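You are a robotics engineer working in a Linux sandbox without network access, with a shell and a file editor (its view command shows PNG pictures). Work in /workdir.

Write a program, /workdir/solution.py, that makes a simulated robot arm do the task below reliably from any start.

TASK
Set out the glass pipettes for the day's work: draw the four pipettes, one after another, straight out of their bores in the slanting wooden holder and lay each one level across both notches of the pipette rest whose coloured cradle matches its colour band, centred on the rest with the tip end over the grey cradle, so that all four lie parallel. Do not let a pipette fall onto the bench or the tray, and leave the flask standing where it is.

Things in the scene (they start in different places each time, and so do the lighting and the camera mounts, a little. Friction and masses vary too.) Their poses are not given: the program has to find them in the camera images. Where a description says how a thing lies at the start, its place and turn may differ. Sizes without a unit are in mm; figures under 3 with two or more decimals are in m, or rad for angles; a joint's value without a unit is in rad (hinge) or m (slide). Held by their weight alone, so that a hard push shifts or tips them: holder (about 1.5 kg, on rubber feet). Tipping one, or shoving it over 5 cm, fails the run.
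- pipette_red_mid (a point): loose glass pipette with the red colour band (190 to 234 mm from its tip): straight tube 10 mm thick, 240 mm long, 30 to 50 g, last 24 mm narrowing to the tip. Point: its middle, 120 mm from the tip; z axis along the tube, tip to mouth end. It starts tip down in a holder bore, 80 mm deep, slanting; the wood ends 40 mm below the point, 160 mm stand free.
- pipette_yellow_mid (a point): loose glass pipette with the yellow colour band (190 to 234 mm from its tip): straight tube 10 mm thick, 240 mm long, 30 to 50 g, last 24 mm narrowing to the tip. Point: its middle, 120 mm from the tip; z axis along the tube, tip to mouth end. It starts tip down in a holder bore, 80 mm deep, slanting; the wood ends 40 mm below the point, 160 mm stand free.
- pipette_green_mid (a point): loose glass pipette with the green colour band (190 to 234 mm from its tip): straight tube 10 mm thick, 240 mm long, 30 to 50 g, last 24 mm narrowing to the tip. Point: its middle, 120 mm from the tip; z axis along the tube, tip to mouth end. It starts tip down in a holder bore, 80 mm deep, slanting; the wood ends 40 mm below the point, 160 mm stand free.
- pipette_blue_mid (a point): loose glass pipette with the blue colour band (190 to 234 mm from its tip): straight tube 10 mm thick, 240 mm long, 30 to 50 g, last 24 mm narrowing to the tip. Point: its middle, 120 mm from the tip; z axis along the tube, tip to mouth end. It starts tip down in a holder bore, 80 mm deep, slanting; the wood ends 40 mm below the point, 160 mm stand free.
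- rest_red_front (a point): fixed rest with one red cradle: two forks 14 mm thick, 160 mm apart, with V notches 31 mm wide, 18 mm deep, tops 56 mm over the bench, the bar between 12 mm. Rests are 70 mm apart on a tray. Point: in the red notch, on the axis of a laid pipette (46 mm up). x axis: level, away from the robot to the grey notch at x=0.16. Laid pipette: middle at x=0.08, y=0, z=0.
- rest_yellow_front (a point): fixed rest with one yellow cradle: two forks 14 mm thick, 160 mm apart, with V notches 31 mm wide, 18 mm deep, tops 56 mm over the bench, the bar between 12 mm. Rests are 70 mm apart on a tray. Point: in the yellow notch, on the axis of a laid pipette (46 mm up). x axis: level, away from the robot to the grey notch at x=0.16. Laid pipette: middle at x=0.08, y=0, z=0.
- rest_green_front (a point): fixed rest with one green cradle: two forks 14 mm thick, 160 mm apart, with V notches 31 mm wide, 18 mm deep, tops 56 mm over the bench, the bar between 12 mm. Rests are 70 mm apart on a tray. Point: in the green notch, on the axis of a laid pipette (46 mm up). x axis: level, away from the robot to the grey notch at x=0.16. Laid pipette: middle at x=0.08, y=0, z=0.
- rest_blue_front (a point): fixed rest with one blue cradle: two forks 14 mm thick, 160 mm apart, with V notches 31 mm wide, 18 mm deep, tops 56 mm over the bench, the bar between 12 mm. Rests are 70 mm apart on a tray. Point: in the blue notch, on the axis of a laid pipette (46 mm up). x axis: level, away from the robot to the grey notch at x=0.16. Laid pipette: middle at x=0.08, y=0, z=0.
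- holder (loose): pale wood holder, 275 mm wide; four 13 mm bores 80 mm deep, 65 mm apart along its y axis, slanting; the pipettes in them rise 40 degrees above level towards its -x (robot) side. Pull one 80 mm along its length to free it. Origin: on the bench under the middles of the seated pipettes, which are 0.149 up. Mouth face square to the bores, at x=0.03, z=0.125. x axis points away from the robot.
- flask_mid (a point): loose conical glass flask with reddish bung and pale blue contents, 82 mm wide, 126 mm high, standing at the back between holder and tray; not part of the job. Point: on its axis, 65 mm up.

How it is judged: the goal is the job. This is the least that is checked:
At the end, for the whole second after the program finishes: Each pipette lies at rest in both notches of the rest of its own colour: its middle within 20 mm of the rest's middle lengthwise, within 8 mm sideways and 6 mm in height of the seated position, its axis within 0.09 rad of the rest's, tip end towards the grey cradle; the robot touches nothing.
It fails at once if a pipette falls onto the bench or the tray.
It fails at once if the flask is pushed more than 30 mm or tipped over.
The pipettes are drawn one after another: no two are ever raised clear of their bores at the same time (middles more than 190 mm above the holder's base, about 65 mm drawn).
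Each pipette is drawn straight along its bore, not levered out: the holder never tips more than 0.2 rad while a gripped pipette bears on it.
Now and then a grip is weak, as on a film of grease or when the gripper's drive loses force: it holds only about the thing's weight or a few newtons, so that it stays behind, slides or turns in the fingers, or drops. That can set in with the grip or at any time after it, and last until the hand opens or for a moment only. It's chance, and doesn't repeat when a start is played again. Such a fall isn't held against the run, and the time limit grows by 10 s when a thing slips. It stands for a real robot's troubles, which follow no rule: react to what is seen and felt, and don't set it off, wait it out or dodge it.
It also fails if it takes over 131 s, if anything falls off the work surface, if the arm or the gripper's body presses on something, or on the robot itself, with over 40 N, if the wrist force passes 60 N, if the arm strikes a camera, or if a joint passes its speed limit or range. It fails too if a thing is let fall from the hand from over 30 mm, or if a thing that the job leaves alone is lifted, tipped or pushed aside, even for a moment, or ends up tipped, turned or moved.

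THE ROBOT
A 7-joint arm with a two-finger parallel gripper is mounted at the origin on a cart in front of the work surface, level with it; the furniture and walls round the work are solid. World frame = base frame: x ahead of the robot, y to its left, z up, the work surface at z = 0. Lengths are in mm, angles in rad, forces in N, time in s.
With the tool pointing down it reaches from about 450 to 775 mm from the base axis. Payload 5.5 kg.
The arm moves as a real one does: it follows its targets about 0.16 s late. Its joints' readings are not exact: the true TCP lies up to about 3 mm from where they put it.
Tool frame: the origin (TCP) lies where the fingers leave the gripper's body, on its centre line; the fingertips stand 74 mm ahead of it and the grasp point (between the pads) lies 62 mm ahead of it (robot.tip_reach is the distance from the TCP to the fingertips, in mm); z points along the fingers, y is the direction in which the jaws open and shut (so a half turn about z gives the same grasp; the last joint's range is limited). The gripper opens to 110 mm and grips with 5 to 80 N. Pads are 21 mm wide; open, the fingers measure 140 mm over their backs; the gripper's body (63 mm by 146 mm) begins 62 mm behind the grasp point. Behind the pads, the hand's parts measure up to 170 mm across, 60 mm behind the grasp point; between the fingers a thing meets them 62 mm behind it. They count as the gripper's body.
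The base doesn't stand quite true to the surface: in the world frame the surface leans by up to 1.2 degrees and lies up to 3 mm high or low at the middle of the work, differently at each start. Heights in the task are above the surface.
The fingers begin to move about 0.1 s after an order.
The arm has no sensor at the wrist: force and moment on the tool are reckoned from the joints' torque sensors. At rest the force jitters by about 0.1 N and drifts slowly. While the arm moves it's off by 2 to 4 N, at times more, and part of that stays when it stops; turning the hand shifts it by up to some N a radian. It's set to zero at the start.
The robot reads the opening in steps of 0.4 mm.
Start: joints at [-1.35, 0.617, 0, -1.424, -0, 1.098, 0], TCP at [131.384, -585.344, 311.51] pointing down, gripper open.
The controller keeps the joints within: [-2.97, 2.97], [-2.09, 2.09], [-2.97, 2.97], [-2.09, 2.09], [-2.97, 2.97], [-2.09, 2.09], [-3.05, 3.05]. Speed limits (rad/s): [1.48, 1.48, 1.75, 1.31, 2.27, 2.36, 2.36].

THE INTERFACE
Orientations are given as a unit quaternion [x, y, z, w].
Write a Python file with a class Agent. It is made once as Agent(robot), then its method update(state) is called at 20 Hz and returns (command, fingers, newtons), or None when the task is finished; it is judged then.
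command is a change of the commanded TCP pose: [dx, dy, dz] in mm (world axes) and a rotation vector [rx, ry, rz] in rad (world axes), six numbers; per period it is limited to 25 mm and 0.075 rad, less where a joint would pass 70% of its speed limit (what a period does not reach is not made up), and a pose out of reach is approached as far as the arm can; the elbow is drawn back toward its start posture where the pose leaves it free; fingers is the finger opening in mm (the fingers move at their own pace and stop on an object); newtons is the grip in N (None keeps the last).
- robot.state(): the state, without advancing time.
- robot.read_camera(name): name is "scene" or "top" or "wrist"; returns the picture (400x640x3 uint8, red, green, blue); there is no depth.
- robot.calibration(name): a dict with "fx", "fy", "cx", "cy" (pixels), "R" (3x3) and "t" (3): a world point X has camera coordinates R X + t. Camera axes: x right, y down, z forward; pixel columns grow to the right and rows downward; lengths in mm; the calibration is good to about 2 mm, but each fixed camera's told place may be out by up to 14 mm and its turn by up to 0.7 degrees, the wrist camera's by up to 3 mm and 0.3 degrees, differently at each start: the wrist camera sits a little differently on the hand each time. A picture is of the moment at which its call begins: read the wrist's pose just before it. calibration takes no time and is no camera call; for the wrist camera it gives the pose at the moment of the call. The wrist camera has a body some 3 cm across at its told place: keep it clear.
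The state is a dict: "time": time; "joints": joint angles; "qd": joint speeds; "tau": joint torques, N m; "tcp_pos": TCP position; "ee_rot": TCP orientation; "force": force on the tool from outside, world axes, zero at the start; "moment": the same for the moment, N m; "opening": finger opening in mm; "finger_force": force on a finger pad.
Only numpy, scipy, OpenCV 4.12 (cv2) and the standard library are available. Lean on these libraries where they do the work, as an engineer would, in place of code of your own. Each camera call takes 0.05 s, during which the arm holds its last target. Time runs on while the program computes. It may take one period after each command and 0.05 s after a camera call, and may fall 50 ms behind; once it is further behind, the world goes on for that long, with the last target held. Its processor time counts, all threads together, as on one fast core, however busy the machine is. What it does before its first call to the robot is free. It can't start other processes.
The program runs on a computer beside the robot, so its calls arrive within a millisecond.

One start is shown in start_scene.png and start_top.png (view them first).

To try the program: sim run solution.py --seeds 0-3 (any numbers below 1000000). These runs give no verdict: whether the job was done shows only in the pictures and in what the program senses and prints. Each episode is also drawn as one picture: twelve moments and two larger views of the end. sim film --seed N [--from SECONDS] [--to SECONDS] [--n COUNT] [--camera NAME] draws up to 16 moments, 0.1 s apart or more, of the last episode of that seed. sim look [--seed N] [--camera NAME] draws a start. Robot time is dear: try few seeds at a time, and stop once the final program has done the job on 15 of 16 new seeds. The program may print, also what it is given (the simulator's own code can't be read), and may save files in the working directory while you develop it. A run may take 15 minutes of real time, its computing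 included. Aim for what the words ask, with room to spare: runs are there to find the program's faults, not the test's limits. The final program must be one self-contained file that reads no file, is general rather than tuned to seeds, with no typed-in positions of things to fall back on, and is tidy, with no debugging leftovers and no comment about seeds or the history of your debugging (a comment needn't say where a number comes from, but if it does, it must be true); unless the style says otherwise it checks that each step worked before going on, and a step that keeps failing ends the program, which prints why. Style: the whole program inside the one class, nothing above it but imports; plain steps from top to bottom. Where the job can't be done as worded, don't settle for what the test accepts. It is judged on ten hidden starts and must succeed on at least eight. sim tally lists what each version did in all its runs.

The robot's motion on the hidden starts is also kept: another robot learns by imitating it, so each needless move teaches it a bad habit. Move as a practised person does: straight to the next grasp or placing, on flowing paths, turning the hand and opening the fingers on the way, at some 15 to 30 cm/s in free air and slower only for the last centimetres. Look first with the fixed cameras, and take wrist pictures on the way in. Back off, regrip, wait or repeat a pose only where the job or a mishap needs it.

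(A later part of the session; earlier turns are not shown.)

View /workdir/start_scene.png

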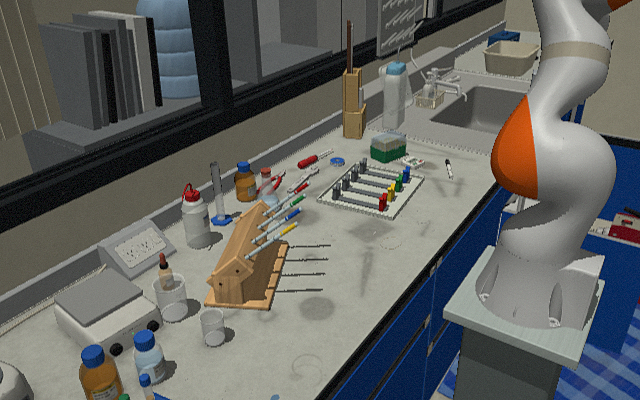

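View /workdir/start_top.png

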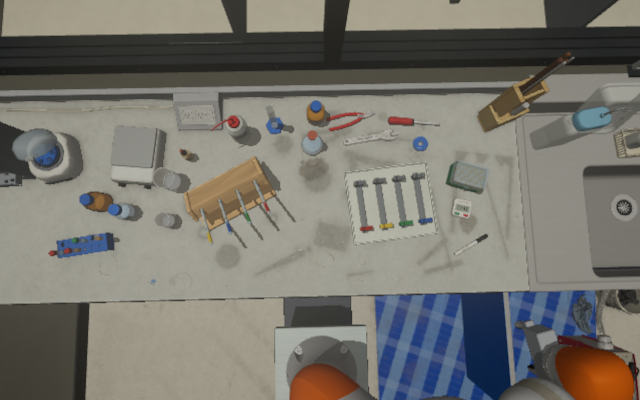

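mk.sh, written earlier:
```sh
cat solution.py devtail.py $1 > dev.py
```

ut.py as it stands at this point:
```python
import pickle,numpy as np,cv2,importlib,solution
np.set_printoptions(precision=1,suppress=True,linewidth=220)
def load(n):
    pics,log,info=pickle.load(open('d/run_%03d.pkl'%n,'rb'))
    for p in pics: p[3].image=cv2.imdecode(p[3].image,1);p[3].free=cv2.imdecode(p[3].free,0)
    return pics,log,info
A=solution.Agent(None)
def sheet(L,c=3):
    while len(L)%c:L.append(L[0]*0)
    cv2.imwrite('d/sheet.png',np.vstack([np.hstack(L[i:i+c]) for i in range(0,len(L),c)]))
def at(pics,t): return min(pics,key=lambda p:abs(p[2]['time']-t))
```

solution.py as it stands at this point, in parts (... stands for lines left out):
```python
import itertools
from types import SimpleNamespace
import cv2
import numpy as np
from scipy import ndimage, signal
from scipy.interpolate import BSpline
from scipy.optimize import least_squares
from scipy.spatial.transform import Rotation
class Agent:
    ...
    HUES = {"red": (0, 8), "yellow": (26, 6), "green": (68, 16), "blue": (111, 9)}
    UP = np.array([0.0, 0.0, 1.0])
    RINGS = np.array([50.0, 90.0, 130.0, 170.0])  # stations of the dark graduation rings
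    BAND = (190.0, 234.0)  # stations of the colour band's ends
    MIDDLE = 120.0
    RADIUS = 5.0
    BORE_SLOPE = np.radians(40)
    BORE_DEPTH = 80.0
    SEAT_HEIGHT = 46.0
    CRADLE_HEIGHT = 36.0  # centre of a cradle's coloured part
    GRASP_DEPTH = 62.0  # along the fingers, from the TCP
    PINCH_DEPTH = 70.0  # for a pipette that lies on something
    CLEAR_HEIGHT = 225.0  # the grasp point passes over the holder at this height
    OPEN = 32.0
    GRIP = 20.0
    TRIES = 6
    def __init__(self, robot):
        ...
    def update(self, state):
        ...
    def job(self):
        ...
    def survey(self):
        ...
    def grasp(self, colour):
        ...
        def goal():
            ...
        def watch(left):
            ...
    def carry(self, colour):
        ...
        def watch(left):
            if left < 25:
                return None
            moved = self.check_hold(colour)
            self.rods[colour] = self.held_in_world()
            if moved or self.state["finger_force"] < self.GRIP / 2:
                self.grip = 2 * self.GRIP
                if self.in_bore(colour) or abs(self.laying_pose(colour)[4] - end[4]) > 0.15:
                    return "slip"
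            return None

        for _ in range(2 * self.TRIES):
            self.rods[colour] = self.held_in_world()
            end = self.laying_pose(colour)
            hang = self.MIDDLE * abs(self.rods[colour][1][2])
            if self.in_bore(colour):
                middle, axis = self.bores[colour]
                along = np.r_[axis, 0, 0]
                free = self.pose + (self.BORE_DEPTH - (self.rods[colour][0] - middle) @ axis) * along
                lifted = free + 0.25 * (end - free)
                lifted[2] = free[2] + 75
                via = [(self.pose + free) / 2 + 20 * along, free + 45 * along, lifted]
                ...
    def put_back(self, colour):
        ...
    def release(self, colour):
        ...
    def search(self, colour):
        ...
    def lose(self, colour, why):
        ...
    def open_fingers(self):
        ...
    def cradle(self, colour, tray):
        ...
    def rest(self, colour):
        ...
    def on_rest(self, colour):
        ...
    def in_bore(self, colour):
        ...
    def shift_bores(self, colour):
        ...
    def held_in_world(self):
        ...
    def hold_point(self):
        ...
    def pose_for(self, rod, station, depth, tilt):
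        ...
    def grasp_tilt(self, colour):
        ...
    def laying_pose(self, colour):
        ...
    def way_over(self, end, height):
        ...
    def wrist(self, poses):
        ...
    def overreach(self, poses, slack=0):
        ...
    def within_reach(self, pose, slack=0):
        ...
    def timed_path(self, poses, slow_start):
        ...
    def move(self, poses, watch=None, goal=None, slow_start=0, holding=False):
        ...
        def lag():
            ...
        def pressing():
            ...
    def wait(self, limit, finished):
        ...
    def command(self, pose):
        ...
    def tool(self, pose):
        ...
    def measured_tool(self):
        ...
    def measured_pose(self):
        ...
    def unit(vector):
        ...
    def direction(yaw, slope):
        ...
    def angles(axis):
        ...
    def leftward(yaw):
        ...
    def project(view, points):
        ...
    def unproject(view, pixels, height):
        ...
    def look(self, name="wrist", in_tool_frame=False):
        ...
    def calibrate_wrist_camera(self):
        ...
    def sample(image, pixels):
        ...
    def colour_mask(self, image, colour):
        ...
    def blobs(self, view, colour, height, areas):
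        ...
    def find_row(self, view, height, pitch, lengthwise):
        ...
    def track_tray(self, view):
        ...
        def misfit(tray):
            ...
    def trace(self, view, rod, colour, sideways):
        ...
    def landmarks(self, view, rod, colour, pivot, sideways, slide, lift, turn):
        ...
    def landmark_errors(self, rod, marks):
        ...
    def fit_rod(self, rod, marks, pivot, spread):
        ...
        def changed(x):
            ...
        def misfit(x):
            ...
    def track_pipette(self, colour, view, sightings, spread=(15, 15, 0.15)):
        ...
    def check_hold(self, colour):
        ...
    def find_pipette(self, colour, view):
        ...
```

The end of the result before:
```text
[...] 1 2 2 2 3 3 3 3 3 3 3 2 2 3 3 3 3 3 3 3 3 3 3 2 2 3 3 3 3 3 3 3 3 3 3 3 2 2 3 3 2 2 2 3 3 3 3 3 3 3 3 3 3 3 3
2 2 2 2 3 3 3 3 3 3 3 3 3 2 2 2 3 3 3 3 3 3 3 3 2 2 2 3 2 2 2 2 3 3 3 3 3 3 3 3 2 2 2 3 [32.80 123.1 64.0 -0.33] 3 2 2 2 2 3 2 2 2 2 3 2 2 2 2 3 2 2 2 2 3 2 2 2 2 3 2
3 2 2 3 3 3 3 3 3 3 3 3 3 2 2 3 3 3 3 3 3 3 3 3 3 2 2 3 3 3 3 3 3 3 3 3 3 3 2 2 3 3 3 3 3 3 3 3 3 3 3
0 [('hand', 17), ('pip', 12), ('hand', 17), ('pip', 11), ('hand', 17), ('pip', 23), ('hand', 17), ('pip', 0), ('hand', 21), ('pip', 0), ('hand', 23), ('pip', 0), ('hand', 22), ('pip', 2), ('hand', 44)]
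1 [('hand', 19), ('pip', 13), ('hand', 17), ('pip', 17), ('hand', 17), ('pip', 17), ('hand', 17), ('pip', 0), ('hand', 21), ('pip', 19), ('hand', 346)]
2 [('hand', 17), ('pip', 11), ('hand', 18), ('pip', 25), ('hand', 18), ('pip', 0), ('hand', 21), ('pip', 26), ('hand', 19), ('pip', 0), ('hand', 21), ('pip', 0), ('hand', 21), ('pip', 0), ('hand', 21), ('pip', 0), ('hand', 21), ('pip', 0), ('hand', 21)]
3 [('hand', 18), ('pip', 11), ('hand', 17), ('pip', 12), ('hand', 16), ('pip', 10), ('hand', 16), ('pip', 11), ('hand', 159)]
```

```bash
cd /workdir; sed -i 's/free + 45 \* along/free + 55 * along/' solution.py; sh mk.sh; sim run dev.py --seeds 2,5,6,7 | grep -v drawn
```

```text
seed 2: ran (34.85 s, 0.1 s of it while the program computed)
  peaks (forces smoothed over 0.04 s; joint_speed as a share of its limit): {'wrist_N': 30.29, 'joint_speed': 0.6}
  printed:
    4.7 grip blue [449.1  45.4 146.8] [-23.7  40. ] vs bore [0. 0. 0.] hold [120.1  62. ] tilt 0.35 dF [1.1 1.3 1.8]
    8.3 laid blue err [-0.5 -0.4  0.3] [ 0.  -0.   0.5] dF [ 0.5 -0.6  0.9]
    11.4 grip red [476.1 104.4 148.5] [-23.6  40. ] vs bore [ 0.8 -0.5  0.6] hold [120.1  62. ] tilt 0.35 dF [-0.5 -1.1  1.7]
    15.8 laid red err [1.6 0.  0.1] [-0.   0.2 -0.1] dF [ 0.7 -2.5  0.9]
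    19.2 grip yellow [502.3 163.7 149. ] [-23.8  40.1] vs bore [ 0.9 -0.8 -0.1] hold [123.   62.4] tilt 0.36 dF [-0.5 -1.4 -0.3]
    23.8 laid yellow err [-0.4  0.1  0.1] [-0.   0.  -0.1] dF [-0.1 -0.2 -0.8]
    27.8 grip green [529.6 222.7 150.3] [-23.6  40.1] vs bore [ 2.1 -1.2  0.1] hold [120.1  62. ] tilt 0.35 dF [0.9 2.  0. ]
    32.1 laid green err [-0.8 -0.1  0.1] [-0.  0. -0.] dF [-0.5 -0.  -0.1]
    All four pipettes are laid.
    cam [-1.1  2.   1.1] tray [ 480.2 -270.7   28.6] [165.6  17.3] 33 overruns 1 cpu [20.7 21.2 21.7 22.9 23.  24.7 25.  53.2]
    d/run_007.pkl
seed 5: ran (37.83 s, 0.12 s of it while the program computed)
  peaks (forces smoothed over 0.04 s; joint_speed as a share of its limit): {'wrist_N': 4.13, 'joint_speed': 0.57}
  printed:
    5.0 grip green [486.  196.9 150.6] [ 5.1 39.8] vs bore [0. 0. 0.] hold [120.1  62. ] tilt 0.35 dF [-0.7 -0.6  0.4]
    9.1 laid green err [-0.5 -0.2 -0.4] [ 0.  -0.   0.2] dF [-0.2 -0.2 -0. ]
    12.8 grip yellow [481.  261.7 151.7] [ 5.  39.9] vs bore [ 0.7  0.  -0.4] hold [120.   62.1] tilt 0.35 dF [ 0.  -0.9  2.5]
    17.4 laid yellow err [-0.5 -0.1  0.1] [-0.  0. -0.] dF [ 0.  -0.2 -0.1]
    21.7 grip blue [475.9 326.5 152.7] [ 5.1 40. ] vs bore [ 1.4  0.1 -0.9] hold [120.   62.1] tilt 0.35 dF [ 0.7 -1.7  1.4]
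    26.0 laid blue err [-0.5 -0.2 -0.4] [ 0.  -0.   0.2] dF [-0.2 -0.5 -0.9]
    30.1 grip red [470.8 391.3 153.6] [ 5.1 40.2] vs bore [ 2.1  0.1 -1.4] hold [120.   62.1] tilt 0.35 dF [ 1.  -1.6  1.7]
    34.8 laid red err [-0.6 -0.2  0.1] [-0.   0.  -0.1] dF [ 0.2 -1.3  1.4]
    All four pipettes are laid.
    cam [3.2 2.2 0. ] tray [ 464.  -231.9   27.3] [140.9  22.4] 30 overruns 1 cpu [21.4 21.8 22.2 22.2 22.8 23.  23.3 60.9]
    d/run_005.pkl
seed 6: ran (25.81 s, 0.86 s of it while the program computed)
  peaks (forces smoothed over 0.04 s; joint_speed as a share of its limit): {'wrist_N': 4.22, 'joint_speed': 0.49}
  printed:
    5.1 grip blue [517.8 172.6 152. ] [ 0.3 40.5] vs bore [0. 0. 0.] hold [120.  62.] tilt 0.35 dF [-0.3  1.3  0.7]
    The blue pipette is not seen on its rest.
    The blue pipette is not between the fingers.
    Stopped: the blue pipette is nowhere to be seen
    cam [1.  2.4 3.5] tray [ 532.4 -181.1   37.1] [12.   6.6] 28 overruns 8 cpu [146.  151.1 152.2 155.3 156.8 158.6 173.9 179.7]
    d/run_004.pkl
seed 7: ran (36.96 s, 0.11 s of it while the program computed)
  peaks (forces smoothed over 0.04 s; joint_speed as a share of its limit): {'wrist_N': 4.33, 'joint_speed': 0.48}
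  printed:
    4.8 grip red [470.9  69.  149.2] [-8.2 39.8] vs bore [0. 0. 0.] hold [121.   62.6] tilt 0.35 dF [-0.3  1.2  1. ]
    8.5 laid red err [-0.5 -0.6  0.1] [ 0.  0. -0.] dF [-0.2 -0.1 -0.4]
    11.6 grip blue [481.2 133.2 150.1] [-8.1 39.9] vs bore [ 1.  -0.2 -0.4] hold [121.   62.6] tilt 0.35 dF [ 1.2 -1.4  0.1]
    15.9 laid blue err [-0.  -0.   0.1] [ 0.   0.  -0.1] dF [-0.5 -0.1  2.4]
    19.8 grip yellow [491.4 197.2 151.5] [-8.2 39.9] vs bore [ 1.8 -0.5 -0.4] hold [121.   62.5] tilt 0.35 dF [-0.3  0.1 -0.1]
    23.9 laid yellow err [-0.6 -0.2  0.1] [ 0.   0.  -0.1] dF [0.  0.1 0.2]
    27.8 grip green [501.3 261.3 152.4] [-8.2 39.7] vs bore [ 2.5 -0.7 -0.8] hold [121.   62.6] tilt 0.35 dF [-0.3 -0.7 -0. ]
    The green pipette: slip on the way.
    29.4 grip green [495.8 262.4 155.7] [-8.2 39.8] vs bore [-3.   0.4  2.6] hold [121.   62.6] tilt 0.35 dF [0.4 0.1 0.1]
    34.3 laid green err [-0.1  0.1  0.1] [ 0.   0.  -0.1] dF [ 0.1 -0.1 -0.3]
    All four pipettes are laid.
    cam [0.9 0.7 2. ] tray [ 500.8 -240.1   30.5] [ 3.5 20.4] 30 overruns 1 cpu [20.1 20.7 20.8 21.3 22.3 24.7 24.8 59.5]
    d/run_006.pkl
4 run
```

```bash
cd /workdir; cat > lg.py <<'E'
from ut import *
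import sys
n,t0,t1,k=map(float,sys.argv[1:5])
pics,log,info=pickle.load(open('d/run_%03d.pkl'%n,'rb'))
for st,p,_,f in log[::int(k)]:
    if t0<st['time']<t1:
        A.robot=type('r',(),{'state':lambda s:st})();print('%.2f'%st['time'],p*[1,1,1,100,100],(p-A.measured_pose())*[1,1,1,100,100],round(np.linalg.norm(A.wrist(p))),(st['qd']/[1.48,1.48,1.75,1.31,2.27,2.36,2.36]*100).astype(int),st['force'],'%.1f %.1f'%(st['opening'],st['finger_force']))
F=np.array([l[0]['force'] for l in log]);i=np.linalg.norm(F,axis=1).argmax();print('maxF',log[i][0]['time'],F[i])
E
cat > sh.py <<'E'
from ut import *
import sys
pics,log,info=load(int(sys.argv[1]));t0,t1,k=map(float,sys.argv[2:5])
L=[cv2.putText(p[3].image[...,::-1].copy(),f"{p[0]} {p[2]['time']:.2f}",(5,390),0,.7,(0,255,255),2) for p in pics if t0<p[2]['time']<t1][::int(k)]
sheet(L)
E
python3 lg.py 7 0 0 1;python3 lg.py 6 0 5 2; python3 lg.py 6 27.5 29.6 1;python3 sh.py 4 8 30 2
```

View /workdir/d/sheet.png

```text
maxF 15.15 [ -2.7 -17.1  23.3]
0.20 [ 143.1 -578.8  249.8 -131.6    0.1] [11.2  6.4  0.3  3.3  0.3] 618 [ 1  0  0 -1  0  0  0] [-1.5 -0.8 -0. ] 110.4 0.0
0.30 [ 156.  -569.7  248.3 -127.     0.5] [20.  13.1 -1.3  6.6  0.6] 613 [ 5 -2  2 -4 -1  0 -1] [-1.9 -1.7  1. ] 84.5 0.0
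0.45 [ 177.6 -555.1  246.7 -119.8    1.2] [30.7 21.3 -2.9 10.5  0.9] 607 [ 7 -3  4 -8 -2 -1 -4] [-1.8 -1.8  0.2] 36.7 0.0
0.55 [ 198.3 -541.8  246.1 -113.2    1.7] [39.2 26.1 -2.1 12.8  1.1] 603 [ 14  -5   8 -14  -4  -2  -7] [-2.9 -1.1 -0.1] 32.4 0.0
0.70 [ 226.  -525.5  247.7 -104.4    2.5] [39.6 24.4  1.1 12.8  1.1] 600 [13 -4  7 -9 -3  0 -5] [0.7 2.5 0.5] 32.0 0.0
0.80 [ 250.6 -510.4  248.7  -96.7    3.2] [47.4 29.1  2.  15.   1.3] 599 [20 -4  9 -6 -5  1 -7] [-3.1 -1.  -1.7] 32.0 0.0
0.90 [ 276.4 -493.8  249.   -89.     3.8] [49.8 31.9  1.3 15.3  1.3] 598 [24 -3 10 -4 -5  2 -7] [-0.7  0.2  0.3] 32.0 0.0
1.05 [ 305.9 -474.2  249.2  -80.3    4.6] [49.5 33.   0.4 14.8  1.3] 598 [19 -1  7 -2 -4  1 -4] [-2.6 -0.8 -0.7] 32.0 0.0
1.15 [ 327.6 -459.2  249.5  -73.7    5.1] [48.9 33.5  0.5 14.7  1.2] 600 [28  0 10  0 -5  2 -5] [-2.8  1.6  0.1] 32.0 0.0
1.30 [ 356.5 -438.4  249.8  -64.9    5.9] [42.5 30.7  0.4 13.   1.1] 603 [19  1  6  2 -3  2 -3] [0.9 2.5 1.2] 32.0 0.0
1.40 [ 380.9 -420.1  250.2  -57.4    6.5] [48.5 36.1  0.7 14.9  1.2] 606 [26  3  8  5 -4  3 -4] [-4.3 -0.8 -1. ] 32.0 0.0
1.50 [ 405.  -400.8  250.6  -49.8    7.1] [48.3 38.   0.7 15.2  1.2] 610 [30  4  8  8 -5  4 -5] [-2.3  0.9  0.5] 32.0 0.0
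1.65 [ 431.5 -377.9  251.   -41.2    7.8] [45.3 38.3  0.7 14.6  1.2] 616 [22  4  5  7 -4  4 -4] [-5.8 -1.5  0.4] 32.0 0.0
1.75 [ 450.6 -359.9  251.4  -34.9    8.3] [43.6 39.6  0.8 14.3  1.1] 620 [31  6  8 12 -5  5 -5] [-2.7 -1.5  0.9] 32.0 0.0
1.90 [ 474.5 -334.1  251.9  -26.5    8.9] [35.9 37.5  0.7 12.4  1. ] 625 [21  4  4  8 -3  3 -3] [ 0.1  3.9 -0.1] 32.0 0.0
2.00 [ 492.7 -309.8  252.3  -19.6    9.4] [38.2 46.2  0.8 13.9  1. ] 628 [28  6  5 11 -4  4 -4] [-3.8 -0.6  0.2] 32.0 0.0
2.10 [ 506.5 -282.8  252.8  -13.3    9.8] [32.4 51.1  0.9 13.3  0.9] 627 [31  5  5  9 -4  4 -4] [-4.2  1.1 -0.6] 32.0 0.0
2.25 [ 510.6 -249.   253.1   -8.4   10. ] [15.1 54.9  0.7  9.9  0.5] 616 [23  0  3  0 -2  1 -2] [-4.1 -1.2  0.1] 32.0 0.0
2.35 [ 507.6 -223.2  253.2   -6.3   10.1] [ 2.5 56.7  0.5  7.1  0.3] 603 [ 28 -10   4 -19   0  -3   1] [-2.8  0.6  0.3] 32.0 0.0
2.50 [ 502.5 -188.9  253.3   -4.4   10.3] [-6.1 50.4  0.2  3.6  0.4] 587 [ 17 -12   1 -23   1  -4   4] [-2.  4.  2.] 32.0 0.0
2.60 [ 497.2 -159.3  253.4   -3.5   10.7] [-9.5 58.3  0.2  2.8  0.6] 574 [ 23 -17   1 -32   2  -6  10] [-3.  -2.  -0.1] 32.0 0.0
2.70 [ 490.9 -129.6  253.5   -3.3   11.3] [-11.9  58.9   0.1   1.4   0.9] 562 [ 27 -18   1 -34   3  -5  13] [-1.7  1.7  1.9] 32.0 0.0
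2.85 [482.8 -96.1 253.6  -3.9  12. ] [-13.5  56.6   0.1  -0.3   1.2] 549 [ 21 -13   0 -23   2  -3  13] [-1.5 -1.8  0.8] 32.0 0.0
2.95 [476.  -71.1 253.7  -4.8  12.7] [-14.7  55.9   0.1  -1.3   1.4] 541 [ 30 -16   1 -28   4  -3  20] [-1.4 -0.6  0.5] 32.0 0.0
3.10 [466.7 -35.8 256.1  -6.3  13.7] [-14.1  51.    2.4  -2.1   1.5] 532 [ 21  -9   0 -17   3  -1  15] [-3.7  3.7 -1.2] 32.0 0.0
3.20 [458.4  -6.1 256.6  -8.2  14.9] [-16.6  58.8   2.1  -3.    2. ] 525 [ 29 -12   1 -18   5   0  23] [-2.5 -1.2  1.4] 32.0 0.0
3.30 [450.9  23.3 254.7 -10.2  16.5] [-16.3  58.8  -1.1  -3.7   2.8] 522 [ 34 -10   2 -16   6   1  27] [-2.7  1.7  2. ] 32.0 0.0
3.45 [445.4  55.9 246.6 -12.6  19.8] [-12.   55.5  -9.4  -4.    4.6] 524 [25 -2  0 -7  4  1 21] [-2.9 -2.3  1.7] 32.0 0.0
3.55 [449.2  72.5 229.1 -13.9  24.8] [ -2.5  46.8 -24.   -3.4   7.8] 536 [35  9  1  0  6  3 28] [-5.3  0.9  1.8] 32.0 0.0
3.70 [462.2  70.8 200.9 -13.9  30.9] [ 13.4  10.1 -37.4  -1.1   8.8] 556 [19 26 -1 16  3  5 12] [-4.4  2.1 -1.2] 32.0 0.0
3.80 [467.4  69.8 182.6 -13.9  33.3] [ 14.    1.1 -41.5  -0.4   7.5] 564 [ 8 46 -5 33  0  7  1] [-2.8  1.2  1.1] 32.0 0.0
3.90 [469.7  69.3 169.4 -14.   34.3] [  8.6  -0.7 -34.2  -0.3   4.5] 567 [ 5 40 -6 25  0  2 -2] [-2.   2.3  1. ] 32.0 0.0
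4.05 [470.6  69.1 159.2 -14.2  34.8] [  3.7  -0.6 -22.6  -0.3   1.8] 568 [ 3 18 -4  8  0 -2 -1] [-2.9  1.7  0.5] 32.0 0.0
4.15 [470.9  69.  153.9 -14.3  34.9] [  2.   -0.4 -17.1  -0.2   1. ] 568 [ 4 14 -5  4  1 -4 -1] [-3.1  0.3  0.6] 32.0 0.0
4.25 [470.9  69.  150.  -14.3  34.9] [  1.2  -0.2 -12.1  -0.2   0.6] 568 [ 3  9 -5  1  1 -4 -1] [-3.   0.2  0.1] 32.0 0.0
4.35 [470.9  69.  149.2 -14.3  34.9] [ 0.8 -0.1 -6.9 -0.1  0.4] 568 [ 3  5 -4  0  1 -3 -1] [-2.9  1.2  1.1] 32.0 0.0
4.45 [470.9  69.  149.2 -14.3  34.9] [ 0.7 -0.1 -3.2 -0.   0.3] 568 [ 3  2 -4  0  1 -1 -1] [-1.2  1.9  0.4] 32.0 0.0
4.55 [470.9  69.  149.2 -14.3  34.9] [ 0.6 -0.1 -1.8 -0.   0.3] 568 [ 3  0 -3  0  1  0 -1] [-1.1  2.2  1.5] 32.0 0.0
4.65 [470.9  69.  149.2 -14.3  34.9] [ 0.6 -0.1 -1.3 -0.   0.3] 568 [ 3  0 -3  0  1  0 -1] [-1.4  2.7  1.6] 32.0 0.0
4.75 [470.9  69.  149.2 -14.3  34.9] [ 0.6 -0.1 -1.2 -0.   0.3] 568 [ 2  0 -3  0  1  0 -1] [-1.4  2.7  1.7] 32.0 0.0
4.85 [469.3  69.3 150.6 -14.3  34.9] [-1.1  0.2  0.2 -0.   0.3] 566 [ 2  0 -3  0  1  0 -1] [-1.4  3.4  2.5] 9.7 21.2
maxF 32.25 [-6.2  5.5  0.4]
27.55 [501.4 261.3 152.5 -14.3  34.7] [ 0.6 -0.1 -1.3 -0.   0.3] 645 [0 0 0 0 0 0 0] [-2.2  0.8  0.3] 32.0 0.0
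27.60 [501.4 261.3 152.5 -14.3  34.7] [ 0.6 -0.1 -1.2 -0.   0.3] 645 [0 0 0 0 0 0 0] [-2.3  0.9  0.4] 32.0 0.0
27.65 [501.4 261.3 152.5 -14.3  34.7] [ 0.6 -0.1 -1.2 -0.   0.3] 645 [0 0 0 0 0 0 0] [-2.4  0.6  0.5] 32.0 0.0
27.70 [501.4 261.3 152.5 -14.3  34.7] [ 0.6 -0.1 -1.2 -0.   0.3] 645 [0 0 0 0 0 0 0] [-2.3  0.6  0.5] 22.8 0.0
27.75 [499.7 261.5 153.8 -14.3  34.7] [-1.1  0.2  0.2 -0.   0.3] 643 [0 0 0 0 0 0 0] [-2.3 -0.   0.4] 9.7 21.2
27.85 [497.1 261.9 156.1 -14.3  34.7] [-3.7  0.5  2.4 -0.   0.3] 641 [0 0 0 0 0 0 0] [-1.8  0.7  0.6] 9.3 20.0
27.90 [493.4 262.4 159.1 -14.3  34.7] [-7.1  1.   5.3 -0.   0.3] 638 [ 0 -1  0 -2  0  0  0] [-1.2  0.3  0. ] 9.3 20.0
27.95 [488.8 263.1 163.  -14.3  34.7] [-10.8   1.6   8.5   0.    0.3] 635 [ 0 -4  0 -6  0  0  0] [-0.6  0.1 -1.1] 9.7 11.2
28.00 [488.8 263.1 163.  -14.3  34.7] [-9.   1.4  7.   0.   0.3] 635 [  1  -8   0 -10   0   0   1] [ 0.3  0.9 -1.6] 9.7 6.2
28.10 [488.8 263.1 163.  -14.3  34.7] [-3.7  0.5  2.4 -0.   0.3] 635 [  1  -9   0 -10   0   0   1] [-3.3  0.5  0.8] 9.7 5.8
28.15 [488.8 263.1 163.  -14.3  34.7] [-1.8  0.2  0.8 -0.   0.3] 635 [ 1 -5  0 -6  0  0  0] [-2.9  1.4  0.7] 9.7 5.8
28.20 [490.3 262.9 161.8 -14.3  34.7] [ 0.7 -0.2 -1.4 -0.   0.3] 636 [ 0 -3  0 -3  0  0  0] [-2.8  1.   0.6] 9.7 5.8
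28.30 [492.2 262.6 160.1 -14.3  34.7] [ 3.6 -0.5 -3.8 -0.   0.3] 637 [0 0 0 0 0 0 0] [-2.   2.   0.5] 9.7 5.8
28.35 [493.9 262.3 158.7 -14.3  34.7] [ 5.2 -0.7 -5.1 -0.   0.3] 639 [0 1 0 1 0 0 0] [-2.3  1.7  0.7] 9.7 5.8
28.40 [495.3 262.1 157.6 -14.3  34.7] [ 5.9 -0.8 -5.7 -0.   0.3] 640 [0 3 0 4 0 0 0] [-3.   1.9  0.2] 9.7 5.8
28.45 [496.4 262.  156.6 -14.3  34.7] [ 5.9 -0.8 -5.8 -0.   0.3] 641 [0 5 0 5 0 0 0] [-3.2  1.1  0.7] 9.7 5.8
28.50 [496.5 262.  156.5 -14.3  34.7] [ 4.7 -0.6 -4.7 -0.   0.3] 641 [0 5 0 6 0 0 0] [-2.7  1.6  1.8] 9.7 5.8
28.55 [496.5 262.  156.5 -14.3  34.7] [ 3.3 -0.5 -3.5 -0.   0.3] 641 [0 5 0 5 0 0 0] [-3.3  2.5  0.6] 9.7 5.8
28.60 [496.5 262.  156.5 -14.3  34.7] [ 2.2 -0.3 -2.5  0.   0.3] 641 [0 3 0 4 0 0 0] [-2.6  2.4 -0.1] 9.7 5.8
28.65 [496.5 262.  156.5 -14.3  34.7] [ 1.5 -0.2 -1.9  0.   0.3] 641 [0 2 0 2 0 0 0] [-2.5  3.   0.7] 9.7 5.8
28.70 [496.5 262.  156.5 -14.3  34.7] [ 1.1 -0.1 -1.6 -0.   0.3] 641 [0 1 0 1 0 0 0] [-3.   2.8  0.2] 9.7 5.8
28.75 [496.5 262.  156.5 -14.3  34.7] [ 0.9 -0.1 -1.4  0.   0.3] 641 [0 0 0 0 0 0 0] [-3.1  2.7  0.2] 9.7 5.8
28.80 [496.5 262.  156.5 -14.3  34.7] [ 0.7 -0.1 -1.3 -0.   0.3] 641 [0 0 0 0 0 0 0] [-3.1  2.9 -0. ] 9.7 5.8
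28.90 [496.5 262.  156.5 -14.3  34.7] [ 0.6 -0.1 -1.2 -0.   0.3] 641 [0 0 0 0 0 0 0] [-3.2  3.   0.1] 9.7 5.8
28.95 [496.5 262.  156.5 -14.3  34.7] [ 0.6 -0.1 -1.2 -0.   0.3] 641 [0 0 0 0 0 0 0] [-3.1  2.9  0. ] 9.7 5.8
29.00 [496.5 262.  156.5 -14.3  34.7] [ 0.6 -0.1 -1.2 -0.   0.3] 641 [0 0 0 0 0 0 0] [-3.3  2.9  0.4] 18.9 0.0
29.05 [495.8 262.4 155.7 -14.3  34.7] [-0.1  0.4 -2.  -0.   0.3] 640 [0 0 0 0 0 0 0] [-3.4  3.   0.5] 27.4 0.0
29.10 [495.8 262.4 155.7 -14.3  34.7] [-0.1  0.4 -2.  -0.   0.3] 640 [0 0 0 0 0 0 0] [-3.   3.   0.4] 30.5 0.0
29.15 [495.8 262.4 155.7 -14.3  34.7] [-0.   0.3 -1.9 -0.   0.3] 640 [0 0 0 0 0 0 0] [-2.9  2.8  0.2] 31.3 0.0
29.20 [495.8 262.4 155.7 -14.3  34.7] [ 0.2  0.2 -1.6 -0.   0.3] 640 [ 0  0  0 -1  0  0  0] [-2.7  3.1  0.2] 31.7 0.0
29.25 [495.8 262.4 155.7 -14.3  34.7] [ 0.4  0.1 -1.4 -0.   0.3] 640 [0 0 0 0 0 0 0] [-2.7  2.4  0.2] 32.0 0.0
29.30 [495.8 262.4 155.7 -14.3  34.7] [ 0.5  0.  -1.3 -0.   0.3] 640 [0 0 0 0 0 0 0] [-3.1  2.8  0.6] 32.0 0.0
29.35 [495.8 262.4 155.7 -14.3  34.7] [ 0.5 -0.  -1.3 -0.   0.3] 640 [0 0 0 0 0 0 0] [-2.8  2.5  0.5] 32.0 0.0
29.40 [495.8 262.4 155.7 -14.3  34.7] [ 0.5 -0.  -1.2 -0.   0.3] 640 [0 0 0 0 0 0 0] [-2.8  2.5  0.5] 22.8 0.0
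29.45 [494.1 262.7 157.1 -14.3  34.7] [-1.1  0.2  0.2 -0.   0.3] 639 [0 0 0 0 0 0 0] [-2.4  3.   0.2] 9.7 21.2
29.55 [491.4 263.1 159.4 -14.3  34.7] [-3.8  0.6  2.5 -0.   0.3] 637 [0 0 0 0 0 0 0] [-2.2  2.5  0.2] 9.3 20.0
maxF 32.25 [-6.2  5.5  0.4]
```

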